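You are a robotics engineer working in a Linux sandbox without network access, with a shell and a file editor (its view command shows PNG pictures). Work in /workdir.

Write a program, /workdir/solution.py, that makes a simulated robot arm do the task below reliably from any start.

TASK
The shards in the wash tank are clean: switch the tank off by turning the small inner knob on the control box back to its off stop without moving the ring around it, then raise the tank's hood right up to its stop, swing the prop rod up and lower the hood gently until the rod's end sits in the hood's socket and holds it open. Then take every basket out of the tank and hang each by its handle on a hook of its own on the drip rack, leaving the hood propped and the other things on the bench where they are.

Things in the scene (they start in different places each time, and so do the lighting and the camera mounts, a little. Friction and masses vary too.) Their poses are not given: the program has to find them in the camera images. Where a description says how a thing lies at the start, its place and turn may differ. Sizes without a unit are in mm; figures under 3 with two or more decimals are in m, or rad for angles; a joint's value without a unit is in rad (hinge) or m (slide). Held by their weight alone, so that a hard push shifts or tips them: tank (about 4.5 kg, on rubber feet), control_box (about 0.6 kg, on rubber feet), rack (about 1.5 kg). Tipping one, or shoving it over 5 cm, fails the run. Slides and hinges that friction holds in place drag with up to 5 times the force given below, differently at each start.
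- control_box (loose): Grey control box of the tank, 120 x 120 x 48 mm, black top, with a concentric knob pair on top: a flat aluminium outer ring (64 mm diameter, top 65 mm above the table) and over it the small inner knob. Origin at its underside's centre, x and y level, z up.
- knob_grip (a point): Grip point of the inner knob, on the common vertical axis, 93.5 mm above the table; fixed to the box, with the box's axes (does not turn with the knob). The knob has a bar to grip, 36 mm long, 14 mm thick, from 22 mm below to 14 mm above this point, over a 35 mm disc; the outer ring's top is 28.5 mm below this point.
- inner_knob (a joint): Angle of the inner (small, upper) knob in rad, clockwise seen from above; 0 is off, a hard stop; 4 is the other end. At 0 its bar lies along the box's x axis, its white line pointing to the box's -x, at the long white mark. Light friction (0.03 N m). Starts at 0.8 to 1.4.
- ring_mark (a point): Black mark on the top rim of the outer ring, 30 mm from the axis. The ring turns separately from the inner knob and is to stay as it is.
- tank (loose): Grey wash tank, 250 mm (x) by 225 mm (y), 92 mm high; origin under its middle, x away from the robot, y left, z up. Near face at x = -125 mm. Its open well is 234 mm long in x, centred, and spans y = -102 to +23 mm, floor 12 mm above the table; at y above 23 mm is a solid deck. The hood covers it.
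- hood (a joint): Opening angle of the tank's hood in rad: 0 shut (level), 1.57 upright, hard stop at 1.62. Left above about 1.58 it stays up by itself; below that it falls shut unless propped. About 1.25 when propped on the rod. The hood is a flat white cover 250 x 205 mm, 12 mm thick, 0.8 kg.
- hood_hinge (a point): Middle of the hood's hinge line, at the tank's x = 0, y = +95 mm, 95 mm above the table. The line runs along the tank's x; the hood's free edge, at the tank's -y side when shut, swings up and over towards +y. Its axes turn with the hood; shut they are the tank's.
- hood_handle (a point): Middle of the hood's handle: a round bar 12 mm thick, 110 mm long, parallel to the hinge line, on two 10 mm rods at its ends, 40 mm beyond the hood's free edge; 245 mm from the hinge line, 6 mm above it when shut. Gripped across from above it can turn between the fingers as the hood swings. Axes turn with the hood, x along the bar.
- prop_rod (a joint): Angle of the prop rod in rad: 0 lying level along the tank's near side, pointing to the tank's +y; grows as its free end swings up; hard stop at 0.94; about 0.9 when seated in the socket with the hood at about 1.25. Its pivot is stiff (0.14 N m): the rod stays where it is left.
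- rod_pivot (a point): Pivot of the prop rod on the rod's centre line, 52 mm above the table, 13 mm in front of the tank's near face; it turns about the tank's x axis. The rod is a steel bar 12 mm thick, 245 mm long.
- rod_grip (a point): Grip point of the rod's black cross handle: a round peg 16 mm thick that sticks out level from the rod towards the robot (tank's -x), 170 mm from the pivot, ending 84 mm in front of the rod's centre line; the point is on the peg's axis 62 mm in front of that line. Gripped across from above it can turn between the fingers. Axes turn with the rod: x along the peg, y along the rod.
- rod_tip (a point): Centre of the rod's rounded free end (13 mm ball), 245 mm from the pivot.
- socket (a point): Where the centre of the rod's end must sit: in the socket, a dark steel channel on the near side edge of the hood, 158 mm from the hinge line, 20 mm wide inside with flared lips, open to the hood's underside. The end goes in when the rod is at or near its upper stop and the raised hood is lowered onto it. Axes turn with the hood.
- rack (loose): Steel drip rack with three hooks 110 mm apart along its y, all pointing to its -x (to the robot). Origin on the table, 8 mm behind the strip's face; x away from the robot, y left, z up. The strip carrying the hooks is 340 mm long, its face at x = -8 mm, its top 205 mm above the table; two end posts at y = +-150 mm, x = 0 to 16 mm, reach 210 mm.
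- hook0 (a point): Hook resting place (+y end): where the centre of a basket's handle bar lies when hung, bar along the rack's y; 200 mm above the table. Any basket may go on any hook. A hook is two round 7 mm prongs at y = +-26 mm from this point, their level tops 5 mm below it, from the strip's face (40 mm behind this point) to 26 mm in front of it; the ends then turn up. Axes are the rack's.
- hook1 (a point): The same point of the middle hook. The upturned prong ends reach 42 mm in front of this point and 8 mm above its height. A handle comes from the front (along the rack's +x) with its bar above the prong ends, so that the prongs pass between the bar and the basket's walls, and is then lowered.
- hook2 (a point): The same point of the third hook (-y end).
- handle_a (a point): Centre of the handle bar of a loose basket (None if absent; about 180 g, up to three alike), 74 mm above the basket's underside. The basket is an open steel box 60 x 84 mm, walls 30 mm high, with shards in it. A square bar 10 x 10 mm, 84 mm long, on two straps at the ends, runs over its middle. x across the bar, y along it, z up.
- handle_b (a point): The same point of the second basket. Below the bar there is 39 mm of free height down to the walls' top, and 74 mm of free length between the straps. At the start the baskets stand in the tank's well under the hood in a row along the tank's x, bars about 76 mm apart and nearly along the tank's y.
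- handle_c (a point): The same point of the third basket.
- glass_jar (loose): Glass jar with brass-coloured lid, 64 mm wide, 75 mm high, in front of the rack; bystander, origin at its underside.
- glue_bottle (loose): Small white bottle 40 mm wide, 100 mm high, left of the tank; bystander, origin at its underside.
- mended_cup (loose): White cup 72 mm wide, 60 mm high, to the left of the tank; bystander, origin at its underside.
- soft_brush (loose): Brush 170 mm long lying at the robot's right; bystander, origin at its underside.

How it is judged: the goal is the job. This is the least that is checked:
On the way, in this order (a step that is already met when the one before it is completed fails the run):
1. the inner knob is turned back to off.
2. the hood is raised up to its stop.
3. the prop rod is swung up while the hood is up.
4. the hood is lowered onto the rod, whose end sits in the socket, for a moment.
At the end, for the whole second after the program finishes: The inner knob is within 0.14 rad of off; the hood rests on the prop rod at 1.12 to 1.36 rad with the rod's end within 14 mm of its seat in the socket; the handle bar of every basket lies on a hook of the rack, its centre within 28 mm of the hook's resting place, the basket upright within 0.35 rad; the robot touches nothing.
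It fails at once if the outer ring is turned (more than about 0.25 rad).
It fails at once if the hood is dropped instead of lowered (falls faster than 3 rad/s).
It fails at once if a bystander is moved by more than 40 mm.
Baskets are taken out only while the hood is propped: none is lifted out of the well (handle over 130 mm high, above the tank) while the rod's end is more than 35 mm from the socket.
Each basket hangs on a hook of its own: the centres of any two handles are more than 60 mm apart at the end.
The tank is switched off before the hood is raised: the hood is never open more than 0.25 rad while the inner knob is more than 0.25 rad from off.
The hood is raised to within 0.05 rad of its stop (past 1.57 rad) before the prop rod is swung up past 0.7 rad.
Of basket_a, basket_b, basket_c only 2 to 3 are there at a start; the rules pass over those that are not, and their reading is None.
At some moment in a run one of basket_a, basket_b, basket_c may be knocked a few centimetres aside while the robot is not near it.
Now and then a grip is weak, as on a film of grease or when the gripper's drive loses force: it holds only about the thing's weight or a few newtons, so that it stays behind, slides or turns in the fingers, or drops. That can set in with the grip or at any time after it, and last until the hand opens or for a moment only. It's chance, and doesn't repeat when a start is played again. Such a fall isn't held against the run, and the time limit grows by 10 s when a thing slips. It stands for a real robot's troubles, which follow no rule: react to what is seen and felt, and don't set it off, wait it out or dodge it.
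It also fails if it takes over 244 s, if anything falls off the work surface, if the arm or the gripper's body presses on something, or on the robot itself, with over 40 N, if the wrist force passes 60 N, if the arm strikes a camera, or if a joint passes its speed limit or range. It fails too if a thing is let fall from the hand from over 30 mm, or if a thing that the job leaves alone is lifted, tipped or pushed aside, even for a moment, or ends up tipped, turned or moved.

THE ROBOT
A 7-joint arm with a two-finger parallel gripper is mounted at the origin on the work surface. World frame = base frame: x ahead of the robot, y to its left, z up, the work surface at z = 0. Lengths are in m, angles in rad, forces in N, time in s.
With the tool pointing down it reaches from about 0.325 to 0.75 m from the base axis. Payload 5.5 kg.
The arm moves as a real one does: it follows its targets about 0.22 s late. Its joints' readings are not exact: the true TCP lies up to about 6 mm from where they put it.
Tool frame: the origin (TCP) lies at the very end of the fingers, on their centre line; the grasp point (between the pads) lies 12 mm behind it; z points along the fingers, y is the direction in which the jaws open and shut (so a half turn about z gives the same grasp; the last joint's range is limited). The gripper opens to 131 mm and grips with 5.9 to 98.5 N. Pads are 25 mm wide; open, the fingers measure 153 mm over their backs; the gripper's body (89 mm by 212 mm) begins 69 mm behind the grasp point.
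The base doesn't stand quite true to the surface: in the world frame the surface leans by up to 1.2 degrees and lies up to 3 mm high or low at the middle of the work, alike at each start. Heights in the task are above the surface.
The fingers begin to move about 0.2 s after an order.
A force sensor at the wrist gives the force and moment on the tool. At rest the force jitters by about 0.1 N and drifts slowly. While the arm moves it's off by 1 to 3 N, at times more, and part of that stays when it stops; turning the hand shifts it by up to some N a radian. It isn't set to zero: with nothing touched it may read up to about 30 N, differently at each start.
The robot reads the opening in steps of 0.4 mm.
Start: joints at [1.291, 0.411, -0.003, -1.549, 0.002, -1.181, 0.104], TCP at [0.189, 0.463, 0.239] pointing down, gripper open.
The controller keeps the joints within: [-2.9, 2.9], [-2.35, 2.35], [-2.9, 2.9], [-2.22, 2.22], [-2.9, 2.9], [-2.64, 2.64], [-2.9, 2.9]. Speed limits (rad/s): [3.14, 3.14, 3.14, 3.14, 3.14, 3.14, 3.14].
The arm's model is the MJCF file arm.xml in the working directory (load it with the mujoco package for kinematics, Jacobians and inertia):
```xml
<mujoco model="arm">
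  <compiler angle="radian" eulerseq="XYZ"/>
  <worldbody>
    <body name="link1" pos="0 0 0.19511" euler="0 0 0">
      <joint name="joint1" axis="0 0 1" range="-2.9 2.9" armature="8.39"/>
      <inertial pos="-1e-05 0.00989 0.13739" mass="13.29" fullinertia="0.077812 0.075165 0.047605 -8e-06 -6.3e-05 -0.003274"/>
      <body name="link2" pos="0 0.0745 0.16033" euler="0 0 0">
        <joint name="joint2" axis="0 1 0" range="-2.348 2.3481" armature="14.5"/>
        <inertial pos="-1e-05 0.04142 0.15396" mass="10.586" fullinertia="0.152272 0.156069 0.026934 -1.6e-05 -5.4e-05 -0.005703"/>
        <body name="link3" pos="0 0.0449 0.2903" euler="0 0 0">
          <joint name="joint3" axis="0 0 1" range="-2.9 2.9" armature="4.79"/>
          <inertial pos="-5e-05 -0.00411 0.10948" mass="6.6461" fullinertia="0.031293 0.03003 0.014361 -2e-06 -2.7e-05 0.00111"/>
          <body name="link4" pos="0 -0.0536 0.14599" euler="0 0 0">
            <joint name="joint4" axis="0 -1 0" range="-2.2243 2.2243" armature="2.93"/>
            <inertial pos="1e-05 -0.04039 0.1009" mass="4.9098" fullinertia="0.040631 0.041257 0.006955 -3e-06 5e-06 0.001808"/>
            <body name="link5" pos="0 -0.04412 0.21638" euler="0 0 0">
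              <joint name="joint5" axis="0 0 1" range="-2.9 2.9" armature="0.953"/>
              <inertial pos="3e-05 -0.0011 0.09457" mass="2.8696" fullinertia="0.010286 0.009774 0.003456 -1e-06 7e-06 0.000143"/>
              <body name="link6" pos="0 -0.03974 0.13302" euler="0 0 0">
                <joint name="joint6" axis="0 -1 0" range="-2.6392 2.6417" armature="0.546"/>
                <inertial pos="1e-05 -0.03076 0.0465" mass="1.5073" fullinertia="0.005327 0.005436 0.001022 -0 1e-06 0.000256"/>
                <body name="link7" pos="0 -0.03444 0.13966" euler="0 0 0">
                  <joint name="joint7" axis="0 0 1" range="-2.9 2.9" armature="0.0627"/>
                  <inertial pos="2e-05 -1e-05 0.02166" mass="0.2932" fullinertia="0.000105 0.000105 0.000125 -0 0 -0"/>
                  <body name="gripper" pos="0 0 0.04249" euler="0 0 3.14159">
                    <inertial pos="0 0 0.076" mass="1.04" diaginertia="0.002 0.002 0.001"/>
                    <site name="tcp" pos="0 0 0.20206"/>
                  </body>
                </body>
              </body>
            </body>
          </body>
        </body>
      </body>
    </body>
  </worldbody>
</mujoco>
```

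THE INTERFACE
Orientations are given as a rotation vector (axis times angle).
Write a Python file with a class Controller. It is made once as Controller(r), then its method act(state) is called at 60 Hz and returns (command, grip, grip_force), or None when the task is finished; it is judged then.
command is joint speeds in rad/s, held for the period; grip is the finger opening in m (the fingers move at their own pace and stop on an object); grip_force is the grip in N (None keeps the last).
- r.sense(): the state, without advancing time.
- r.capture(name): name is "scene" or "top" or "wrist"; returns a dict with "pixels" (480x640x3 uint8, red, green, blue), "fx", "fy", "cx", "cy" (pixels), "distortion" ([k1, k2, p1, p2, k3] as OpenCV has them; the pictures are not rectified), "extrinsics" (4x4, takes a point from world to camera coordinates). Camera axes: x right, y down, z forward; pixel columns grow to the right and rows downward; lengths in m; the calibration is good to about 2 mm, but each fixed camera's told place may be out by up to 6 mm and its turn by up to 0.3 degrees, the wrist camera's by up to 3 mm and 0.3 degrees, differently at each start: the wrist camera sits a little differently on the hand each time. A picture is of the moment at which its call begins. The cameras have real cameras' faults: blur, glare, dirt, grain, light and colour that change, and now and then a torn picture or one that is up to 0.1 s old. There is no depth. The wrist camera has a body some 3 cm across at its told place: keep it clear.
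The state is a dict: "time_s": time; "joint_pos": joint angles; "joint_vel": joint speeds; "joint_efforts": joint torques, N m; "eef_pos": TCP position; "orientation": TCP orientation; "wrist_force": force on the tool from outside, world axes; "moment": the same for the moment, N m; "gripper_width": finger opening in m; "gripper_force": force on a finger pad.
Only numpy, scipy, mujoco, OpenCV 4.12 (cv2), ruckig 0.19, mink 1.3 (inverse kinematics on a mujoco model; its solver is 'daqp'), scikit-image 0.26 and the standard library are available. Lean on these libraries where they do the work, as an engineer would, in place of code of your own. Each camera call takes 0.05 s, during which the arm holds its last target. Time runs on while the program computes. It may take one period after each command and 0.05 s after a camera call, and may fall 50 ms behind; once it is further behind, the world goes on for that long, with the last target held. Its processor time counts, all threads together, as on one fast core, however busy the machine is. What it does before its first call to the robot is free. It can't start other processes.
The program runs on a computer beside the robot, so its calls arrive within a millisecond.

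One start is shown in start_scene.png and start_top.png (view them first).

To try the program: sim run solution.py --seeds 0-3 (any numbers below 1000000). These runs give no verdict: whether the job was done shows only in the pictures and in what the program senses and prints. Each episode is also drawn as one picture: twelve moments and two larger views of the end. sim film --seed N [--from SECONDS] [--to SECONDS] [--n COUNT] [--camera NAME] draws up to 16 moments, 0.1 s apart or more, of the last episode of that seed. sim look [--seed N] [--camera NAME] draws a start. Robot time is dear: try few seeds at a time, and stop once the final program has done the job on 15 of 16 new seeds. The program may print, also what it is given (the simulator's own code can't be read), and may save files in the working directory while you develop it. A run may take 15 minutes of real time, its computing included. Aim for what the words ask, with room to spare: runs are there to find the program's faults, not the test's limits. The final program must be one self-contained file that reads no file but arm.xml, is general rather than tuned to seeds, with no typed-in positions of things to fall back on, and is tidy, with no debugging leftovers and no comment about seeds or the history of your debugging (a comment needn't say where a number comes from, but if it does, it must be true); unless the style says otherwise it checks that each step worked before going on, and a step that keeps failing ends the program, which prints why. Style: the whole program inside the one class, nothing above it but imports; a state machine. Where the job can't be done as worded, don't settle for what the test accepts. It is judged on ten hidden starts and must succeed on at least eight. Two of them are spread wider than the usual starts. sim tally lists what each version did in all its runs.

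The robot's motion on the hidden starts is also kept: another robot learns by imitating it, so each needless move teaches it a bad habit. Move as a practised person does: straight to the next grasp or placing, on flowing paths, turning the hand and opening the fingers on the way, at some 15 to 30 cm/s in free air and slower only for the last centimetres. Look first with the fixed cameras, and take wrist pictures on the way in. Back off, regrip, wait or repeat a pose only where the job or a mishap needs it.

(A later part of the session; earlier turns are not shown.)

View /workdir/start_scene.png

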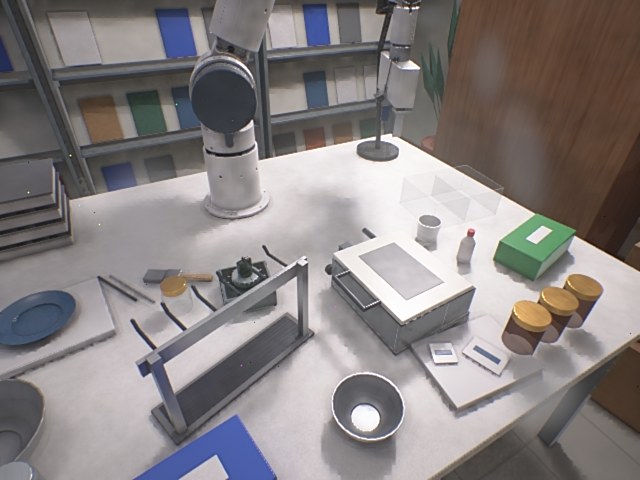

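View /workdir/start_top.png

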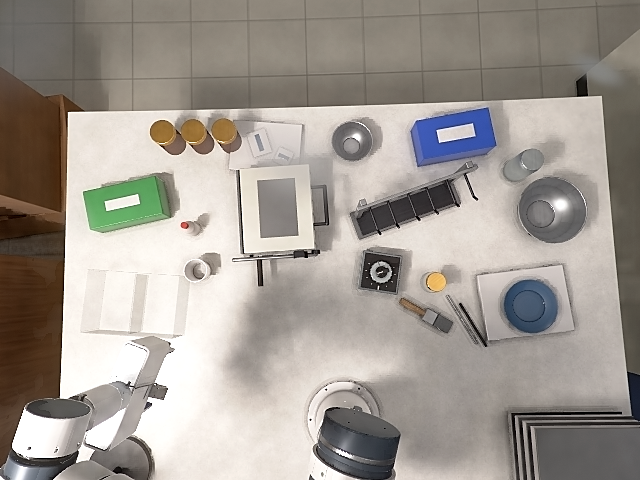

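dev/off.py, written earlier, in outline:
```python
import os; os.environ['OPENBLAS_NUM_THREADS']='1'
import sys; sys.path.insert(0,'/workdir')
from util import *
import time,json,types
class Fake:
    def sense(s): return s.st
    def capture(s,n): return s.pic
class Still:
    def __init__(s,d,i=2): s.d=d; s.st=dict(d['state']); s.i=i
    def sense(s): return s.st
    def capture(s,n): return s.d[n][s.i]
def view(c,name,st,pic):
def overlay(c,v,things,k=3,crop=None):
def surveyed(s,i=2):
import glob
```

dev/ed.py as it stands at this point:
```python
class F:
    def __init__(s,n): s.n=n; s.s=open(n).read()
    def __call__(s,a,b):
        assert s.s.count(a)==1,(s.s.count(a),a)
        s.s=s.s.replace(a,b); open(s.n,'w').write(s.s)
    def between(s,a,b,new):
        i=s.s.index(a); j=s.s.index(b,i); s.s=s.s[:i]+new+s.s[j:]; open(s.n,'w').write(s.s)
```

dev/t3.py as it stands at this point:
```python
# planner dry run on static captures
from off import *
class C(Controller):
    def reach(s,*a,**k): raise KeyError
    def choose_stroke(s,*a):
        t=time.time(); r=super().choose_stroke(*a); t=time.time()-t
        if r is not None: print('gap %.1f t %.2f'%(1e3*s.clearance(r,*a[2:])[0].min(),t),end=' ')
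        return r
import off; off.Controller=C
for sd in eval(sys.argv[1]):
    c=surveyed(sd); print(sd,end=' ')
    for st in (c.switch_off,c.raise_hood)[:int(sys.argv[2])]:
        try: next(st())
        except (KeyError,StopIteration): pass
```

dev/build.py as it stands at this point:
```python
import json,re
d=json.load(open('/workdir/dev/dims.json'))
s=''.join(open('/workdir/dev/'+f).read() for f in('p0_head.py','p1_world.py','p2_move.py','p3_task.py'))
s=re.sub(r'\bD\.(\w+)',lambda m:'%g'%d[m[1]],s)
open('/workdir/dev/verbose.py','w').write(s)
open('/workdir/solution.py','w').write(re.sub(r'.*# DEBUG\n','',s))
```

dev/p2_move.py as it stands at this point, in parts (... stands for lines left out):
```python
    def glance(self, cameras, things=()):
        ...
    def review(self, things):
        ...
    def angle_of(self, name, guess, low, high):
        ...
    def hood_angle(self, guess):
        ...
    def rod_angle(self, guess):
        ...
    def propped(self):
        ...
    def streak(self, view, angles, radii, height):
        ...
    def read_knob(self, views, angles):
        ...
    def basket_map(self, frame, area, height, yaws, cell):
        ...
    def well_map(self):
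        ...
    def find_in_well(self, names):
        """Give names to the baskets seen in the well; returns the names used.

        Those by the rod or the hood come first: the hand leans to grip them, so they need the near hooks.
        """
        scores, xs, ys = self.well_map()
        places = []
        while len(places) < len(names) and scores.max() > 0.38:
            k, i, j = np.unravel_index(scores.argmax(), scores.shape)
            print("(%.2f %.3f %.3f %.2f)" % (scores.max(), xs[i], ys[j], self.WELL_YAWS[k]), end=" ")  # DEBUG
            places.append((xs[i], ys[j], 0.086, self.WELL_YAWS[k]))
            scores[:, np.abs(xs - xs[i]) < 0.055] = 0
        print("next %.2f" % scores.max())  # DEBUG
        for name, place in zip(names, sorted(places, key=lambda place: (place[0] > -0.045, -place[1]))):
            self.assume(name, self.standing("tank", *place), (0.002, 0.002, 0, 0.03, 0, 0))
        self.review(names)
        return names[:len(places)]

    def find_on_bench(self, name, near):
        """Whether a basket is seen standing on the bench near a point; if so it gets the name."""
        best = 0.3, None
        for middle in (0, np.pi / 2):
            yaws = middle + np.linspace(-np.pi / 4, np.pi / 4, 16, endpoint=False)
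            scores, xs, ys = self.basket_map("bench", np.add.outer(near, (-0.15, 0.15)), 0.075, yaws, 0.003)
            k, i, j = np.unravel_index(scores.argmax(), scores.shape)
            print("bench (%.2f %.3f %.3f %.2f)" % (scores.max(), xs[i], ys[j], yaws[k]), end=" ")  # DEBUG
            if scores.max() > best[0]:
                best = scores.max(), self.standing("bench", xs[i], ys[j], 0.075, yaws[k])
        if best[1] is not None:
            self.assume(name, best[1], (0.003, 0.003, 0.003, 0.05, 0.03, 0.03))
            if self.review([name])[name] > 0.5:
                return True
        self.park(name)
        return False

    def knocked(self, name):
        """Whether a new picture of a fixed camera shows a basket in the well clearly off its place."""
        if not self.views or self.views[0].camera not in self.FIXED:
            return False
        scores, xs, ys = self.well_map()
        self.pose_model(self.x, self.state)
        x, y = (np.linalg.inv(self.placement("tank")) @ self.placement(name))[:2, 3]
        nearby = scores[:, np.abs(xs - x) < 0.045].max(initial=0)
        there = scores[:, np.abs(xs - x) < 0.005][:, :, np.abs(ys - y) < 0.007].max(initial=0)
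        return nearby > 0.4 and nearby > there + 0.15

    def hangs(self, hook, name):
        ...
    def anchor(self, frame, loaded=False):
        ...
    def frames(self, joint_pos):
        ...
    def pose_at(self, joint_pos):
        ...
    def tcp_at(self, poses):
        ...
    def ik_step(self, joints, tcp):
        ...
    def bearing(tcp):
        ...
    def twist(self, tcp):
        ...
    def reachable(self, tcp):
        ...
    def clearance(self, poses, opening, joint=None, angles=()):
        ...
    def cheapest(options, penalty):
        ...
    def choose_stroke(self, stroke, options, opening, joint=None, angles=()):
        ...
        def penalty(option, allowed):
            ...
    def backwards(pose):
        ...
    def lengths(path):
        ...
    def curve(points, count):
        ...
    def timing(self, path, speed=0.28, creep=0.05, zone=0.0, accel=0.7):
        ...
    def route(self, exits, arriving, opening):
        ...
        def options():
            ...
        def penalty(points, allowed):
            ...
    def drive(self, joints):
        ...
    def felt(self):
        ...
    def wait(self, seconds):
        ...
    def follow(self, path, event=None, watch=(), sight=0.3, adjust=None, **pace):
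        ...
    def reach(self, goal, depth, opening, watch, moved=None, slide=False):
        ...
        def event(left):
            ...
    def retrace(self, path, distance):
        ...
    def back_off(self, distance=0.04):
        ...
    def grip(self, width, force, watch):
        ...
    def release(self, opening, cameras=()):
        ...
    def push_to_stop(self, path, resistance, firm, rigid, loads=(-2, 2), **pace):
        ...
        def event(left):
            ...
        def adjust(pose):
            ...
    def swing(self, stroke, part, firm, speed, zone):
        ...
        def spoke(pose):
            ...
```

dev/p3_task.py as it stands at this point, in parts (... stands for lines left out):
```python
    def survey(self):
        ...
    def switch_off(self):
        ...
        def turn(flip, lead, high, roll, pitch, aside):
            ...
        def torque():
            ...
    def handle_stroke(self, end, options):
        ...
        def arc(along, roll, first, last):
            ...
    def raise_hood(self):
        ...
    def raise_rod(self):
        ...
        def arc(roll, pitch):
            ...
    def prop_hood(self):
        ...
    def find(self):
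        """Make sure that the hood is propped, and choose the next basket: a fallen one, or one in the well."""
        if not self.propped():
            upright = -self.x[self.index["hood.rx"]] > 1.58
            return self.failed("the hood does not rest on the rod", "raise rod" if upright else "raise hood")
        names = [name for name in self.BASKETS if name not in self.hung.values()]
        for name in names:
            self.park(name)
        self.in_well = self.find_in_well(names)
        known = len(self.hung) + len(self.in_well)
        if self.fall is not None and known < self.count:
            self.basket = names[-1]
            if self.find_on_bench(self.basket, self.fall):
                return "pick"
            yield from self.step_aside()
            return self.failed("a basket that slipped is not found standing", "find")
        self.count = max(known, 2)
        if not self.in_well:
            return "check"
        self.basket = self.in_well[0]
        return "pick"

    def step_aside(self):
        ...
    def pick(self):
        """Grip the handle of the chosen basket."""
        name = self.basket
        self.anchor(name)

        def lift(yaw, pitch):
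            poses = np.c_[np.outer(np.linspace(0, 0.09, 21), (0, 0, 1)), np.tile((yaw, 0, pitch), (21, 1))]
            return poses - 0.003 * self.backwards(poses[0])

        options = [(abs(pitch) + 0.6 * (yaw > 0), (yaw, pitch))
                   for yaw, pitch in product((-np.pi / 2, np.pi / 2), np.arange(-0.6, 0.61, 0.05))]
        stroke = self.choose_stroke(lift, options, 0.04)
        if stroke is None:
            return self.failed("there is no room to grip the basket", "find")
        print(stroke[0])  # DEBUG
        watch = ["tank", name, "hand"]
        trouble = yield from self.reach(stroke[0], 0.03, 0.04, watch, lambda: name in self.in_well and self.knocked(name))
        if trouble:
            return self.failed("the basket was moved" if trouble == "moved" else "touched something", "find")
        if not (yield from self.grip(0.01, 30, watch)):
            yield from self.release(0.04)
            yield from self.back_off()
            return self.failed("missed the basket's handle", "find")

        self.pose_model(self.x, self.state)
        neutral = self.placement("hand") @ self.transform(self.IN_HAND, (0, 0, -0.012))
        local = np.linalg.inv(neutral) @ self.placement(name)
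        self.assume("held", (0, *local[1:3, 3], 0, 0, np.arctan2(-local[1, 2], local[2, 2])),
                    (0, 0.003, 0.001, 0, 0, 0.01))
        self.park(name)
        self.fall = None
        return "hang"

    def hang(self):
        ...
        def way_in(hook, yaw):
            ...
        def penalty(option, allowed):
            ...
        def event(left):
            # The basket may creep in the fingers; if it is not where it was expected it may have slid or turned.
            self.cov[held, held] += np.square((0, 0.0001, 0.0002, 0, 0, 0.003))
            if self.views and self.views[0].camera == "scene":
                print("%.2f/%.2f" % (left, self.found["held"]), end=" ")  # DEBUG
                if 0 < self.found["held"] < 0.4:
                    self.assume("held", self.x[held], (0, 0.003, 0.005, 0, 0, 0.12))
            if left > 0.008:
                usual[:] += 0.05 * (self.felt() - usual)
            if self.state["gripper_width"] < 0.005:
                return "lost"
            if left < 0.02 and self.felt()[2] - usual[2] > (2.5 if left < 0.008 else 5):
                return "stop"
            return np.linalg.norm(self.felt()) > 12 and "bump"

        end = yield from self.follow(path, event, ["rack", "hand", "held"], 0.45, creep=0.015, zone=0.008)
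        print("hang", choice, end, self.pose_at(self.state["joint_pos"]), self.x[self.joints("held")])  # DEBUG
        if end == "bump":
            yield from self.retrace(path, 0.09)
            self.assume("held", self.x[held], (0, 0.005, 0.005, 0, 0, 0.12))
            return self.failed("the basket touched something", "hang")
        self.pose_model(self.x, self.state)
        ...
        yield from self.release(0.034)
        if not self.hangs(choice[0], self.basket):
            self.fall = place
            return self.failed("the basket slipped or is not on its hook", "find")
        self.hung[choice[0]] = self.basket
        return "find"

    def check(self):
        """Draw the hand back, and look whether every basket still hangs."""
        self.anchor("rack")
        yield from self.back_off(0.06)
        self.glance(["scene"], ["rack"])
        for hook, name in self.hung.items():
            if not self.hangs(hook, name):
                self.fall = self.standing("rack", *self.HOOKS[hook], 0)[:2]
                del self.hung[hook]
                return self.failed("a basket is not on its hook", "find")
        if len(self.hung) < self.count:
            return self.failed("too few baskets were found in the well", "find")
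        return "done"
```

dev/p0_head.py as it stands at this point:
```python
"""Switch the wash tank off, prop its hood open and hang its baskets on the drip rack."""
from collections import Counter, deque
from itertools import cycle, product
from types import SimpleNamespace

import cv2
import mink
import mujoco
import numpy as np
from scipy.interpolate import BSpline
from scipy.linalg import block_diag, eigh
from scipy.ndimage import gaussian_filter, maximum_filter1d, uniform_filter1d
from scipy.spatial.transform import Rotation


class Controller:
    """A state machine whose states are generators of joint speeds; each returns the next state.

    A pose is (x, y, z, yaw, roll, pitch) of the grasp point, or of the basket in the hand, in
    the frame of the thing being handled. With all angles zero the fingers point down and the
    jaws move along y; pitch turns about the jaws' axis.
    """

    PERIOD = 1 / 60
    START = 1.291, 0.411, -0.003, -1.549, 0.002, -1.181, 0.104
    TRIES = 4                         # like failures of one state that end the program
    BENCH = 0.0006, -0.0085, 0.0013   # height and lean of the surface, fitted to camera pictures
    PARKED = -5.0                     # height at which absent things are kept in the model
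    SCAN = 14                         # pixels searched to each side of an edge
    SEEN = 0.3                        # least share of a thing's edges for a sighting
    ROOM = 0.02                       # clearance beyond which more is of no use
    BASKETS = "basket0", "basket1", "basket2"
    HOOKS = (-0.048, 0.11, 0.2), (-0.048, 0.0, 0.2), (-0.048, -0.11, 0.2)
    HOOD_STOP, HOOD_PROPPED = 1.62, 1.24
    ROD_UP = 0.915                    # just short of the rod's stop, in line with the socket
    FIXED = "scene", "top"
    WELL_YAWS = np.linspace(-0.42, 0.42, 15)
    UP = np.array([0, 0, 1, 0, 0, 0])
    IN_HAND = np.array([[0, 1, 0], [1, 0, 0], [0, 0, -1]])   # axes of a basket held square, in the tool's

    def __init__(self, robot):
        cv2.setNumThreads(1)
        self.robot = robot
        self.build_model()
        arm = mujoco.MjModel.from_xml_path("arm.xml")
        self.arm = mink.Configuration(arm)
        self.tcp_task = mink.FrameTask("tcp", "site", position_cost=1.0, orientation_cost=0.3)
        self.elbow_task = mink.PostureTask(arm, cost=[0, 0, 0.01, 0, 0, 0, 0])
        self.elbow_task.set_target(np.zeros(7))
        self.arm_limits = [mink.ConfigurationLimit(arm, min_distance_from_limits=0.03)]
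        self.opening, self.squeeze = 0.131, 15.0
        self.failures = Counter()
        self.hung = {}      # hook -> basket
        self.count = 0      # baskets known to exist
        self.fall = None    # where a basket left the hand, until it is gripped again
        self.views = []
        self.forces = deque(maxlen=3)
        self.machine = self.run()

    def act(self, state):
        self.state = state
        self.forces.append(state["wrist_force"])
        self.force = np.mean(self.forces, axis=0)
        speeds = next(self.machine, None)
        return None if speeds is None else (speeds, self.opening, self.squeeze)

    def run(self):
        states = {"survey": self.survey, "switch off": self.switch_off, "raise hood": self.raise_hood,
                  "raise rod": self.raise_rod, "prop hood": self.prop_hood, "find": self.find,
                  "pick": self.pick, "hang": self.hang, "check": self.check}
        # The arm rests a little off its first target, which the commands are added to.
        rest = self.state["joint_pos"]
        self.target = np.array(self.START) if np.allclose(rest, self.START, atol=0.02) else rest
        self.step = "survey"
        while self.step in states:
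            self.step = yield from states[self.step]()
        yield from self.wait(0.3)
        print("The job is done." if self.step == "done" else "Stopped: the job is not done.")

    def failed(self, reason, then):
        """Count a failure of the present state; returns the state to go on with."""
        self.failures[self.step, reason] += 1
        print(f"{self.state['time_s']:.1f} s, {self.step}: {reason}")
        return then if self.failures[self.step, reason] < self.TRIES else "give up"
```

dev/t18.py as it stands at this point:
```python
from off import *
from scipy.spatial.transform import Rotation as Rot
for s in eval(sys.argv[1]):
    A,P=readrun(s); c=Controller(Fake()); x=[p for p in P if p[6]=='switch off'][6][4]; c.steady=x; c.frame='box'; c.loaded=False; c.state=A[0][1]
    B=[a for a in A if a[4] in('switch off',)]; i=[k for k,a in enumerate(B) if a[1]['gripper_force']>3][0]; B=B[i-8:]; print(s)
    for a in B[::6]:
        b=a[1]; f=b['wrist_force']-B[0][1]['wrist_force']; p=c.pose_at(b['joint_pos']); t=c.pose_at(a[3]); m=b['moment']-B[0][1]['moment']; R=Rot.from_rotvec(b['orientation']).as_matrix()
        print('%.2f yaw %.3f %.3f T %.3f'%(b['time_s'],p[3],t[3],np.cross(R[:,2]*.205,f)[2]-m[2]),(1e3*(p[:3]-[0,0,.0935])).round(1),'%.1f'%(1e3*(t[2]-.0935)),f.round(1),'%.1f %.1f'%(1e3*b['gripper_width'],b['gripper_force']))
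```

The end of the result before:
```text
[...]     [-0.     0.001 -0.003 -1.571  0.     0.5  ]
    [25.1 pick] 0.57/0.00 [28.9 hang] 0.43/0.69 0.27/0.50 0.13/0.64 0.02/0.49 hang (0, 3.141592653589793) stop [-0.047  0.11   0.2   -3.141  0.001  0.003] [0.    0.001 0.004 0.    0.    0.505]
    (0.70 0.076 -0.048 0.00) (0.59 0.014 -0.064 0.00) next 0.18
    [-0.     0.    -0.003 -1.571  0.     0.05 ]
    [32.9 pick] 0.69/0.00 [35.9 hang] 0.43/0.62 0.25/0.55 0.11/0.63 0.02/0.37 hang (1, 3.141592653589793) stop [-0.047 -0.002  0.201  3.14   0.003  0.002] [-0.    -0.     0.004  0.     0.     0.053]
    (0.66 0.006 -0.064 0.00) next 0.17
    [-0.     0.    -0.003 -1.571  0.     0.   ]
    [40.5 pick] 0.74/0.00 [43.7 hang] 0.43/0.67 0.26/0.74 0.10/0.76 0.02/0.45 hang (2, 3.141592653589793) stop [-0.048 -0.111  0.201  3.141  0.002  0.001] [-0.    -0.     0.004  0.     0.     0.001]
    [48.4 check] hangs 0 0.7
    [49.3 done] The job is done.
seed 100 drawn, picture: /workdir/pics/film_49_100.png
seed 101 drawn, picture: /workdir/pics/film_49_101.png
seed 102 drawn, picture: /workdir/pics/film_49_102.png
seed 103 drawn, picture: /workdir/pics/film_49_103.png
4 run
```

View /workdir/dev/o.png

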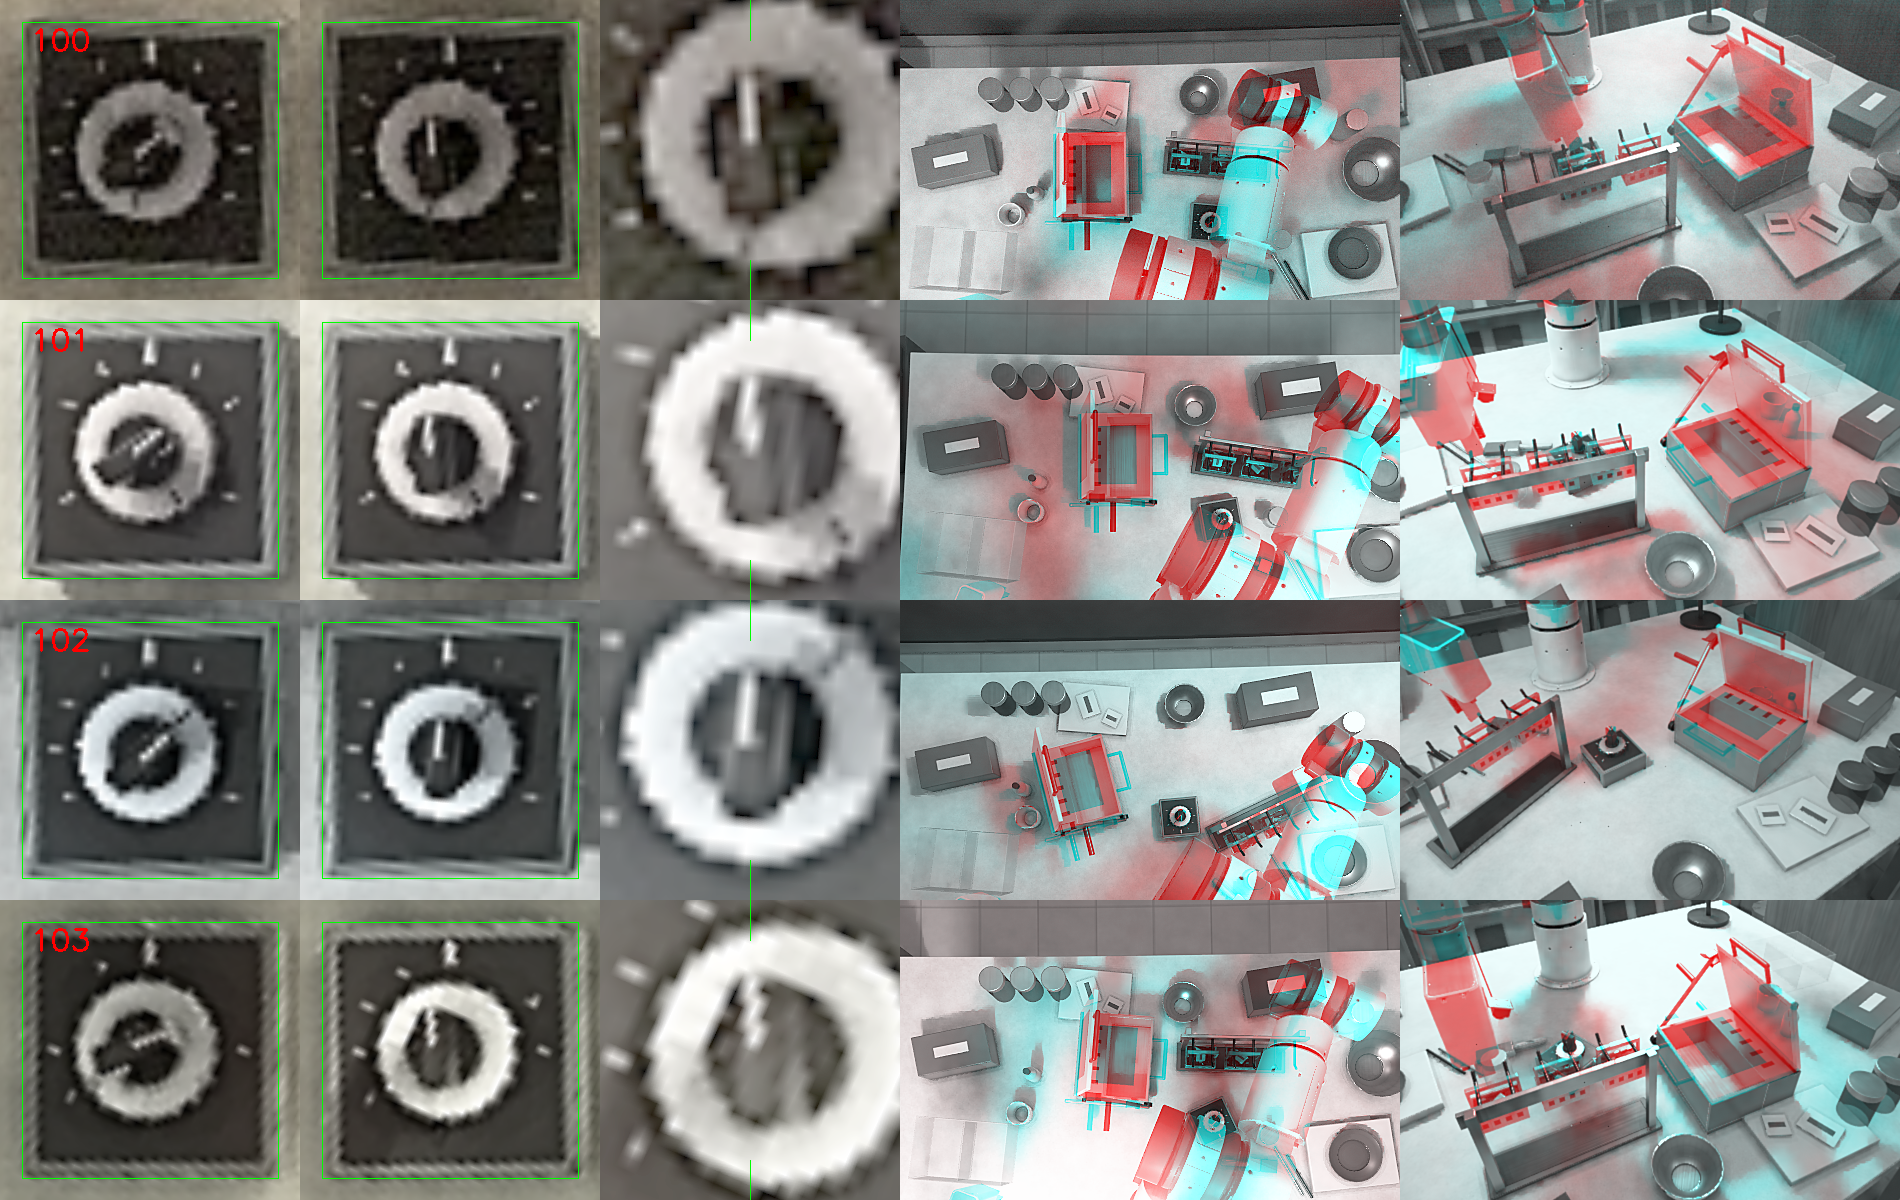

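```bash
cd /workdir/dev && cat > t22.py <<'E'
from off import *
s,t0,t1=eval(sys.argv[1])
A,P=readrun(s); c=Controller(Fake()); x=[p for p in P if p[6]=='pick' and p[2]['time_s']<t0+1][-1][4]; c.steady=x; c.frame='tank'; c.loaded=False; c.state=A[0][1]
B=[a for a in A if t0<a[1]['time_s']<t1]
for a in B[::4]:
    b=a[1]; print('%.2f'%b['time_s'],(c.pose_at(b['joint_pos'])*[1e3,1e3,1e3,1,1,1]).round(2),(b['wrist_force']-B[0][1]['wrist_force']).round(1),(b['moment']-B[0][1]['moment']).round(2),'%.1f %.1f'%(1e3*b['gripper_width'],b['gripper_force']))
E
python t22.py "101,27.3,29.3"; cat > t7.py <<'E'
from off import *
ims=[]
for s in eval(sys.argv[1]):
    A,P=readrun(s); c=Controller(Fake())
    for i,p in enumerate(P):
        if p[6]=='find' and p[1]=='top' and len(ims)<16:
            for q in P[i-1:i+1]:
                c.x=p[4].copy(); c.cov=p[5].astype(float); v=view(c,q[1],q[2],q[3]); c.views=[v]; S,xs,ys=c.well_map(); T=c.placement('tank')
                X,Y=np.meshgrid(np.arange(-.125,.125,.0006),np.arange(.03,-.115,-.0006))
                im=c.sample(v,v.pixels,np.stack([X,Y,0*X+.086],-1)@T[:3,:3].T+T[:3,3])
                im=np.clip(255*(im/np.percentile(im,98))**.7,0,255).astype(np.uint8)
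                m=cv2.resize(np.clip(S.max(0).T[::-1]*400,0,255).astype(np.uint8),(306,80),interpolation=0); strip=np.zeros((80,im.shape[1],3),np.uint8); strip[:,55:361]=m[...,None]
                cv2.putText(strip,'%s %.2f'%(s,S.max()),(2,20),0,.6,(0,255,0)); ims.append(np.vstack([im,strip]))
save('dev/o.png',tile(ims,4))
E
python t7.py "[102,100]"
```

View /workdir/dev/o.png

```text
27.32 [-76.46 -50.76  90.48  -1.55   0.     0.45] [0. 0. 0.] [0. 0. 0.] 39.8 0.0
27.38 [-76.83 -49.92  87.28  -1.55  -0.     0.45] [-0.5 -0.6  0. ] [ 0.01 -0.01  0.02] 39.8 0.0
27.50 [-77.15 -48.96  84.4   -1.55  -0.     0.45] [-0.6  0.2  0.3] [0.02 0.   0.  ] 39.1 0.0
27.57 [-77.   -48.84  83.89  -1.55  -0.     0.45] [-0.6 -0.1  0.3] [ 0.01 -0.01 -0.  ] 28.7 0.0
27.63 [-77.25 -48.73  83.64  -1.55  -0.     0.45] [-1.8 -0.5 -0.1] [-0.03  0.08  0.05] 14.6 0.1
27.70 [-76.8  -48.71  83.58  -1.55   0.     0.45] [-0.4 -0.1  2.2] [ 0.21 -0.01 -0.03] 10.0 29.9
27.77 [-76.74 -48.7   83.55  -1.55   0.     0.45] [-0.5 -0.5  2.6] [ 0.18  0.05 -0.01] 10.0 29.9
27.83 [-76.76 -48.72  83.57  -1.55   0.     0.45] [-0.7 -0.4  2.2] [ 0.2   0.05 -0.02] 10.0 29.9
27.90 [-76.75 -48.69  83.58  -1.55   0.     0.45] [-0.9 -0.3  2.1] [ 0.21  0.04 -0.01] 10.0 29.9
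27.97 [-77.03 -48.65  83.65  -1.55  -0.     0.45] [ 0.9 -1.1  0.3] [-0.07 -0.19 -0.08] 10.0 29.9
28.03 [-80.27 -47.54  85.32  -1.55  -0.01   0.45] [-0.9 -0.5 -3.7] [-0.22  0.09  0.08] 10.0 29.9
28.10 [-81.72 -47.21  92.14  -1.55  -0.01   0.45] [-2.1 -0.2 -3.3] [-0.18 -0.03  0.02] 10.0 29.9
28.17 [-81.29 -47.71 103.11  -1.55  -0.01   0.45] [-1.7 -0.4 -3.5] [-0.23 -0.    0.02] 10.0 29.9
28.28 [-78.81 -47.57 130.24  -1.55  -0.01   0.45] [-0.2  0.4 -1. ] [-0.13 -0.01 -0.  ] 10.0 29.9
28.35 [-78.2  -47.42 146.55  -1.55  -0.     0.45] [-0.8 -0.5 -0.9] [-0.15 -0.04 -0.02] 10.0 29.9
28.42 [-78.17 -47.44 162.77  -1.55  -0.     0.45] [-0.7 -0.3  1.5] [-0.13 -0.01  0.01] 10.0 29.9
28.53 [-78.45 -48.54 187.83  -1.55  -0.     0.45] [-0.9  2.  -1.6] [-0.02 -0.05 -0.01] 10.0 29.9
28.60 [-79.44 -52.37 199.18  -1.55  -0.     0.45] [ 1.1  0.8 -1.4] [-0.02 -0.03 -0.01] 10.0 29.9
28.67 [-80.41 -60.   208.2   -1.56  -0.     0.46] [ 1.4  1.4 -1.5] [ 0.04 -0.05 -0.  ] 10.0 29.9
28.73 [-81.76 -71.96 214.85  -1.57  -0.     0.46] [-1.5 -0.8 -0.6] [ 0.02 -0.    0.02] 10.0 29.9
28.85 [-84.11 -99.85 221.13  -1.59  -0.     0.46] [-2.5  0.4 -2.2] [-0.08  0.04  0.03] 10.0 29.9
28.92 [ -84.76 -117.74  223.52   -1.6     0.      0.47] [ 2.3 -2.1 -0.8] [-0.27 -0.13 -0.04] 10.0 29.9
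28.98 [ -88.55 -134.07  223.99   -1.61    0.      0.47] [ 1.9  0.3 -1. ] [-0.13 -0.08  0.  ] 10.0 29.9
29.05 [ -95.23 -151.17  223.25   -1.63    0.      0.47] [-0.8  1.4 -1. ] [-0.26 -0.01  0.02] 10.0 29.9
29.17 [-110.9  -178.99  222.53   -1.65    0.      0.47] [ 1.9  1.4 -0.7] [-0.16 -0.02  0.01] 10.0 29.9
29.23 [-121.89 -193.31  222.61   -1.66    0.      0.47] [-0.5 -1.4 -1.5] [-0.33 -0.09  0.  ] 10.0 29.9
```

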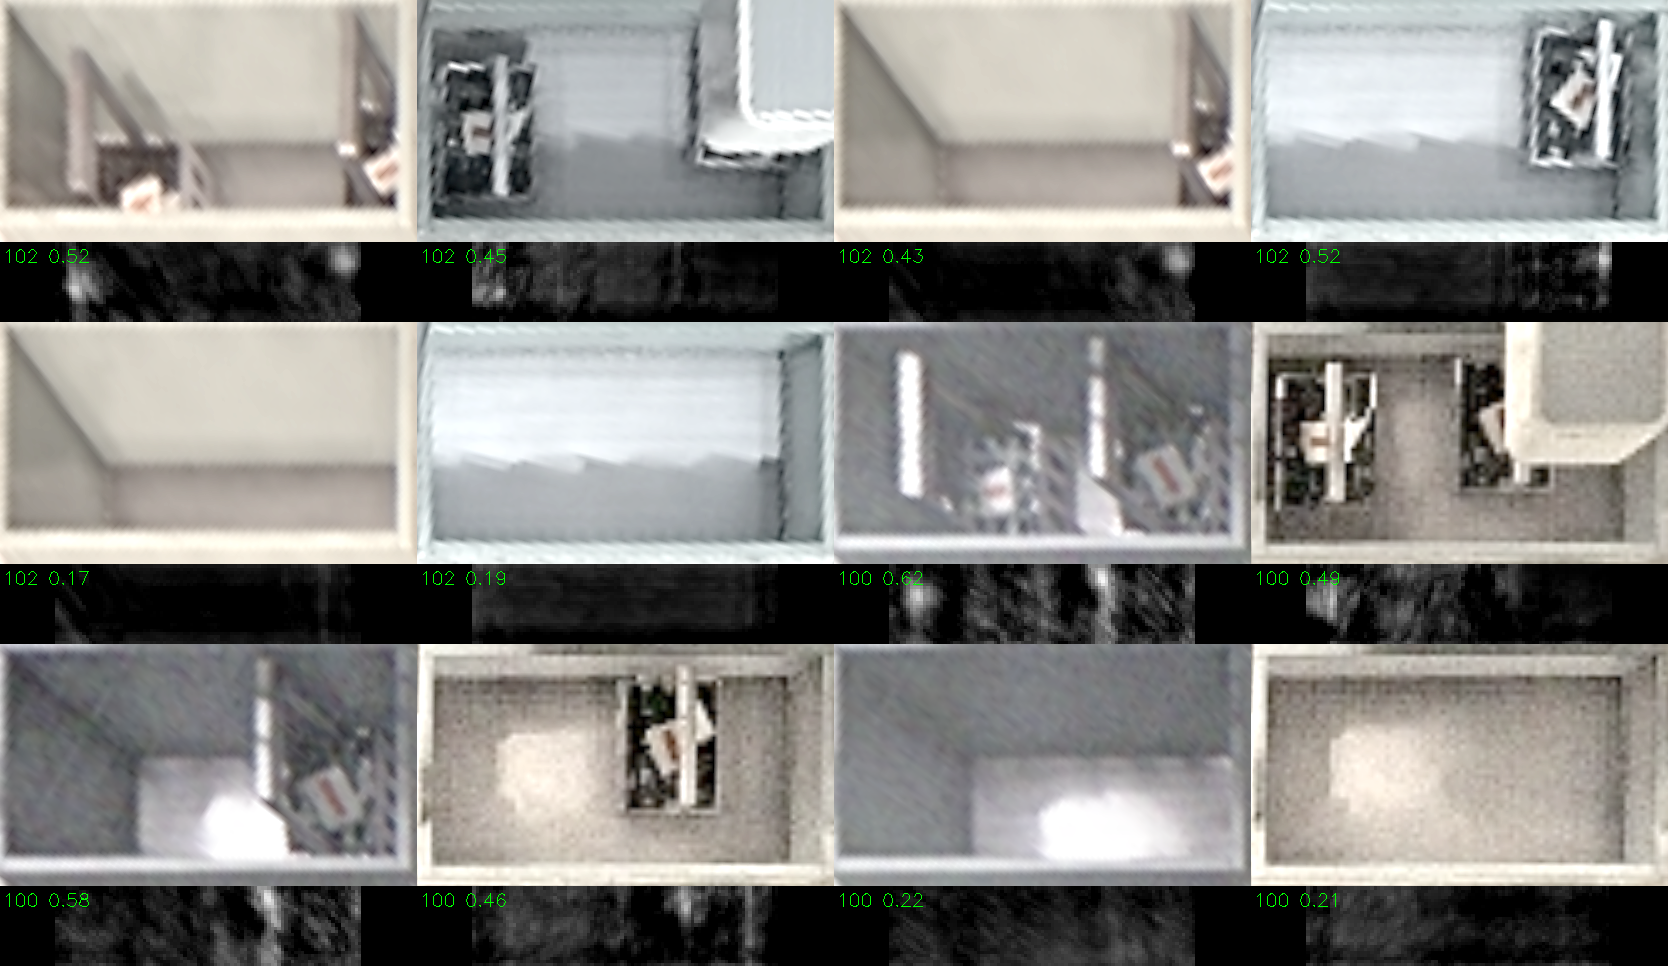

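```bash
cd /workdir/dev && cat > t23.py <<'E'
from off import *
for s in ['drop3','drop12','drop8']:
    A,P=readrun(s); c=Controller(Fake())
    for i,p in enumerate(P):
        if p[6]=='hang' and p[4][c.index['held.z']]>-1: c.pose_model(p[4],p[2]); last=p
        if p[6]=='find' and p[1]=='top' and p[2]['time_s']>33:
            st=[a[1] for a in A if a[4]=='hang' and a[1]['time_s']<p[2]['time_s']][-1]; near=st['eef_pos'][:2]
            c.x=p[4].copy(); c.cov=p[5].astype(float); c.views=[view(c,q[1],q[2],q[3]) for q in P[i-1:i+1]]; c.park('basket2'); out=[]; t=time.time()
            for middle in (0,np.pi/2):
                yaws = middle + np.linspace(-np.pi / 4, np.pi / 4, 16, endpoint=False)
                S, xs, ys = c.basket_map("bench", np.add.outer(near, (-0.15, 0.15)), 0.075, yaws, 0.003)
                for _ in range(3):
                    k,a,b=np.unravel_index(S.argmax(),S.shape); x=c.x.copy(); cov=c.cov.copy()
                    c.assume('basket2',c.standing('bench',xs[a],ys[b],.075,yaws[k]),(0.003, 0.003, 0.003, 0.05, 0.03, 0.03))
                    sh=[c.look(v,['basket2']).get('basket2',-1) for v in c.views]; c.x=x; c.cov=cov
                    out.append('%.2f(%.2f %.2f)[%.2f %.2f]'%(S.max(),xs[a],ys[b],*sh)); S[:,max(a-10,0):a+10,max(b-10,0):b+10]=0
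            print(s,'%.1f'%p[2]['time_s'],*out,'%.2f'%(time.time()-t))
E
python t23.py
```

```text
drop3 34.5 0.71(0.42 -0.24)[0.26 -1.00] 0.64(0.44 -0.14)[0.46 0.58] 0.62(0.44 -0.08)[-1.00 0.37] 0.67(0.47 -0.19)[0.25 -1.00] 0.65(0.47 -0.11)[-1.00 -1.00] 0.63(0.47 -0.06)[-1.00 0.33] 0.07
drop3 36.5 0.63(0.44 -0.14)[0.43 0.40] 0.61(0.47 -0.15)[0.45 0.39] 0.60(0.50 -0.11)[0.27 0.40] 0.65(0.58 0.03)[0.26 0.47] 0.64(0.47 -0.06)[0.36 0.31] 0.63(0.47 -0.15)[0.50 0.21] 0.08
drop3 39.1 0.64(0.44 -0.14)[0.43 0.49] 0.63(0.44 -0.08)[0.45 0.30] 0.61(0.47 -0.15)[0.45 0.39] 0.63(0.58 0.03)[0.27 0.53] 0.63(0.45 -0.12)[0.31 0.50] 0.62(0.47 -0.05)[0.33 0.14] 0.08
drop3 41.0 0.70(0.42 -0.24)[0.29 -1.00] 0.59(0.47 -0.16)[0.33 -1.00] 0.58(0.59 0.01)[0.32 0.33] 0.72(0.47 -0.05)[0.33 -1.00] 0.67(0.48 -0.18)[0.24 -1.00] 0.67(0.42 -0.20)[0.24 -1.00] 0.08
drop12 34.4 0.64(0.42 -0.17)[0.33 -1.00] 0.58(0.38 -0.18)[0.15 -1.00] 0.56(0.42 0.03)[0.20 0.33] 0.70(0.44 -0.22)[0.18 -1.00] 0.70(0.56 -0.18)[0.11 -1.00] 0.70(0.39 -0.21)[0.17 -1.00] 0.08
drop12 36.4 0.57(0.48 -0.10)[0.17 0.29] 0.56(0.41 -0.11)[-1.00 0.35] 0.54(0.40 -0.17)[0.21 0.16] 0.66(0.42 -0.08)[0.45 0.27] 0.59(0.41 -0.15)[0.31 0.13] 0.56(0.45 -0.12)[0.67 0.43] 0.10
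drop12 38.3 0.57(0.48 -0.10)[0.15 0.31] 0.56(0.43 -0.13)[0.22 0.40] 0.54(0.41 0.03)[0.24 0.17] 0.67(0.42 -0.08)[0.45 0.32] 0.59(0.42 -0.15)[0.33 0.27] 0.56(0.43 0.06)[0.19 0.29] 0.10
drop12 40.9 0.63(0.42 -0.17)[0.33 -1.00] 0.57(0.38 -0.18)[0.18 -1.00] 0.55(0.44 0.03)[0.19 0.32] 0.70(0.44 -0.22)[0.18 -1.00] 0.70(0.45 -0.02)[0.24 0.00] 0.69(0.39 -0.21)[0.17 -1.00] 0.09
drop8 34.5 0.65(0.50 -0.07)[0.80 0.65] 0.56(0.38 -0.25)[0.24 0.67] 0.48(0.41 -0.23)[0.67 -1.00] 0.55(0.38 -0.25)[0.21 0.00] 0.54(0.31 -0.25)[0.06 0.30] 0.52(0.45 -0.24)[0.39 -1.00] 0.10
drop8 40.3 0.50(0.73 -0.29)[0.12 -1.00] 0.45(0.71 -0.26)[0.16 -1.00] 0.43(0.71 -0.15)[0.18 -1.00] 0.43(0.45 -0.25)[0.31 0.12] 0.42(0.45 -0.19)[0.50 -1.00] 0.42(0.74 -0.25)[0.14 -1.00] 0.11
drop8 46.1 0.60(0.37 -0.37)[0.18 0.14] 0.57(0.46 -0.21)[-1.00 0.50] 0.53(0.36 -0.33)[0.15 0.10] 0.60(0.41 -0.24)[-1.00 0.65] 0.60(0.43 -0.33)[0.35 0.07] 0.59(0.42 -0.27)[0.33 0.21] 0.09
drop8 48.2 0.57(0.37 -0.36)[0.19 0.21] 0.57(0.46 -0.22)[0.15 0.33] 0.55(0.38 -0.25)[0.23 0.26] 0.65(0.42 -0.27)[0.21 0.28] 0.59(0.42 -0.24)[0.40 0.45] 0.59(0.38 -0.36)[0.15 0.30] 0.09
drop8 50.8 0.58(0.37 -0.36)[0.19 0.21] 0.55(0.48 -0.11)[0.34 -1.00] 0.54(0.38 -0.25)[0.22 0.14] 0.61(0.42 -0.27)[0.16 0.28] 0.56(0.38 -0.36)[0.16 0.30] 0.56(0.41 -0.23)[0.46 0.22] 0.09
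drop8 52.6 0.59(0.37 -0.37)[0.18 -1.00] 0.59(0.38 -0.25)[0.17 0.50] 0.54(0.36 -0.33)[0.18 -1.00] 0.59(0.43 -0.33)[0.36 -1.00] 0.58(0.38 -0.20)[0.09 0.32] 0.57(0.42 -0.27)[0.33 0.50] 0.09
```

```bash
cd /workdir/dev && cat > e8.py <<'E'
from ed import F
m=F('p2_move.py')
m('''        places = []
        while len(places) < len(names) and scores.max() > 0.38:''','''        places, least = [], max(0.29, 0.62 * scores.max())
        while len(places) < len(names) and scores.max() > least:''')
m.between('    def find_on_bench(','    def knocked(','''    def find_on_bench(self, name, near):
        """Whether both fixed cameras show a basket standing on the bench near a point; if so it gets the name."""
        for middle in (0, np.pi / 2):
            yaws = middle + np.linspace(-np.pi / 4, np.pi / 4, 16, endpoint=False)
            scores, xs, ys = self.basket_map("bench", np.add.outer(near, (-0.15, 0.15)), 0.075, yaws, 0.003)
            for _ in range(8):
                k, i, j = np.unravel_index(scores.argmax(), scores.shape)
                scores[:, max(i - 6, 0):i + 7, max(j - 6, 0):j + 7] = 0
                before = self.x.copy(), self.cov.copy()
                self.assume(name, self.standing("bench", xs[i], ys[j], 0.075, yaws[k]),
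                            (0.003, 0.003, 0.002, 0.05, 0.02, 0.02))
                if min(self.look(view, [name]).get(name, 0) for view in self.views) > 0.55:
                    return True
                self.x, self.cov = before
        return False

''')
t=F('p3_task.py')
t('''            yield from self.step_aside()
            return self.failed("a basket that slipped is not found standing", "find")
''','''            return self.failed("a basket that fell is not seen standing upright", "step aside")
''')
t('''        yield from self.wait(0.3)

    def pick(''','''        yield from self.wait(0.3)
        return "find"

    def pick(''')
t.between('        self.pose_model(self.x, self.state)\n        place = self','    def check(','''        near_hook = np.linalg.norm(self.pose_at(self.state["joint_pos"])[:3] - path[-1, :3]) < 0.09
        place = self.placement("held")[:2, 3]
        self.park("held")
        self.anchor("rack")
        yield from self.release(0.034)
        if near_hook and (self.hangs(choice[0], self.basket) or end == "stop"):
            self.hung[choice[0]] = self.basket
            return "find"
        self.fall = place
        return self.failed("the basket slipped from the fingers", "find")

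''')
h=F('p0_head.py')
h('''"pick": self.pick, "hang"''','''"step aside": self.step_aside, "pick": self.pick, "hang"''')
E
python e8.py; cat grab.py; cat > t23.py <<'E'
from off import *
for s in ['drop3','drop12','drop8']:
    A,P=readrun(s); c=Controller(Fake())
    for i,p in enumerate(P):
        if p[6]=='find' and p[1]=='top' and p[2]['time_s']>33:
            st=[a[1] for a in A if a[4]=='hang' and a[1]['time_s']<p[2]['time_s']][-1]; near=st['eef_pos'][:2]
            c.x=p[4].copy(); c.cov=p[5].astype(float); c.views=[view(c,q[1],q[2],q[3]) for q in P[i-1:i+1]]; c.park('basket2'); t=time.time()
            print(s,'%.1f'%p[2]['time_s'],c.find_on_bench('basket2',near),'%.2f'%(time.time()-t),end=' | ')
E
python t23.py
```

```text
import numpy as np, pickle, time, os
class Controller:
    def __init__(s, r):
        s.r=r
    def act(s, st):
        d={'state':st}
        for n in ['top','scene','wrist']:
            d[n]=[s.r.capture(n) for _ in range(3)]
        d['end']=s.r.sense()
        k=len([f for f in os.listdir('/workdir/dev/data') if f.startswith('g')])
        name='/workdir/dev/data/g%d.pkl'%int(time.time()*1e6)
        pickle.dump(d,open(name,'wb'))
        print(name)
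        return None
drop3 34.5 False 0.12 | drop3 36.5 False 0.13 | drop3 39.1 False 0.14 | drop3 41.0 False 0.11 | drop12 34.4 False 0.12 | drop12 36.4 False 0.14 | drop12 38.3 True 0.11 | drop12 40.9 False 0.12 | drop8 34.5 True 0.04 | drop8 40.3 False 0.13 | drop8 46.1 False 0.13 | drop8 48.2 False 0.14 | drop8 50.8 False 0.13 | drop8 52.6 False 0.13 |
```

```bash
cd /workdir && sed -i 's/for view in self.views) > 0.55/for view in self.views) > 0.6/' dev/p2_move.py && sim run dev/grab.py --seeds 200-247 > dev/grab.txt 2>&1; python - <<'E'
import re,os
t=open('/workdir/dev/grab.txt').read()
for m in re.finditer(r'seed (\d+):(?:(?!seed \d+:).)*?(/workdir/dev/data/g\d+.pkl)',t,re.S): os.rename(m[2],'/workdir/dev/data/s%s.pkl'%m[1])
print(t[:400])
E
cd dev; cat > t3.py <<'E'
# dry run of survey and planner on static captures, with a kinematic stand-in for the arm
from off import *
import off
ns['print']=lambda *a,**k: print(*a) if a and isinstance(a[0],str) and ' s, ' in a[0] else None
class C(Controller):
    def follow(s,path,event=None,watch=(),*a,**k):
        err=0; jmax=0
        for tcp in s.tcp_at(path):
            for i in range(2): s.target=s.target+s.ik_step(s.target+s.steady[:7],tcp)
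            s.arm.update(s.target+s.steady[:7]); err=max(err,np.linalg.norm(s.tcp_task.compute_error(s.arm)[:3]))
        s.state=s.robot.st=dict(s.state,joint_pos=s.target)
        if watch: print('R%.1fs/%.0f'%(s.timing(path)[0][-1],1e3*s.clearance(path[::3],s.op).min()),end=' '); s.opening=s.op
        if err>.002: print('ERR%.3f'%err,end=' ')
        return None if watch and not s.loaded else 'stop'
        yield
    def route(s,a,b,o):
        t=time.time(); s.op=o; r=super().route(a,b,o); s.tp+=time.time()-t; return r
    def choose_stroke(s,*a):
        t=time.time(); r=super().choose_stroke(*a); s.tp+=time.time()-t
        if r is not None:
            g=1e3*s.clearance(r,*a[2:])[0].min(); print('| %s %.0f%s'%(s.step[-4:],g,'!!' if g<6 else ''),end=' ')
        return r
    def wait(s,t): return; yield
    def release(s,*t): return; yield
    def grip(s,w,*a):
        s.state=s.robot.st=dict(s.state,gripper_width=min(w,.014) if w>.012 else w); s.tare=s.force; return True; yield
    def glance(s,*a): return ns['Counter']()
    def review(s,*a): return ns['Counter']()
    def hangs(s,h,n): s.assume(n,s.standing('rack',*s.HOOKS[h],0),0); return True
    def angle_of(s,n,g,*a): s.assume(n,g,0); return g
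    def find_in_well(s,names):
        for n,p in zip(names,s.well[len(s.hung):]): s.assume(n,s.standing('tank',*p,.086,0),0)
        return names
off.Controller=C
for sd in eval(sys.argv[1]):
    c=surveyed(sd); print('\n%d'%sd,end=' ')
    if c.result!='switch off': print('SURVEY',c.result); continue
    c.force=np.zeros(3); c.step=c.result; c.views=[]; tp=0; r=np.random.default_rng(sd); ys=r.uniform(-.058,-.02,3) if len(sys.argv)<3 else [float(sys.argv[2])]*3
    c.well=sorted(zip((-.078,0,.078),ys),key=lambda p:(p[0]>-.045,-p[1]))
    while c.step not in('check','give up'):
        c.tp=0; g=getattr(c,c.step.replace(' ','_'))()
        try:
            while True: next(g)
        except StopIteration as e: c.step=e.value
        tp=max(tp,c.tp)
    print('plan %.2f'%tp,c.step,end='')
E
python t3.py "range(200,248)"
```

```text
seed 200: ran (1.75 s)
  peaks (forces smoothed over 0.04 s; joint_speed as a share of its limit): {'wrist_N': 0.31, 'joint_speed': 0.0}
  printed:
    /workdir/dev/data/g1799222872220145.pkl
seed 201: ran (1.75 s)
  peaks (forces smoothed over 0.04 s; joint_speed as a share of its limit): {'wrist_N': 0.31, 'joint_speed': 0.0}
  printed:
    /workdir/dev/data/g1799222872352112.pkl
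seed 202: ran (1

200 |  off 20 R3.4s/15 | hood 9 R2.3s/5 |  rod 20 R2.6s/6 | hood 20 R2.2s/10 
Traceback (most recent call last):
  File "/workdir/dev/t3.py", line 43, in <module>
    while True: next(g)
                ~~~~^^^
TypeError: 'str' object is not an iterator
```

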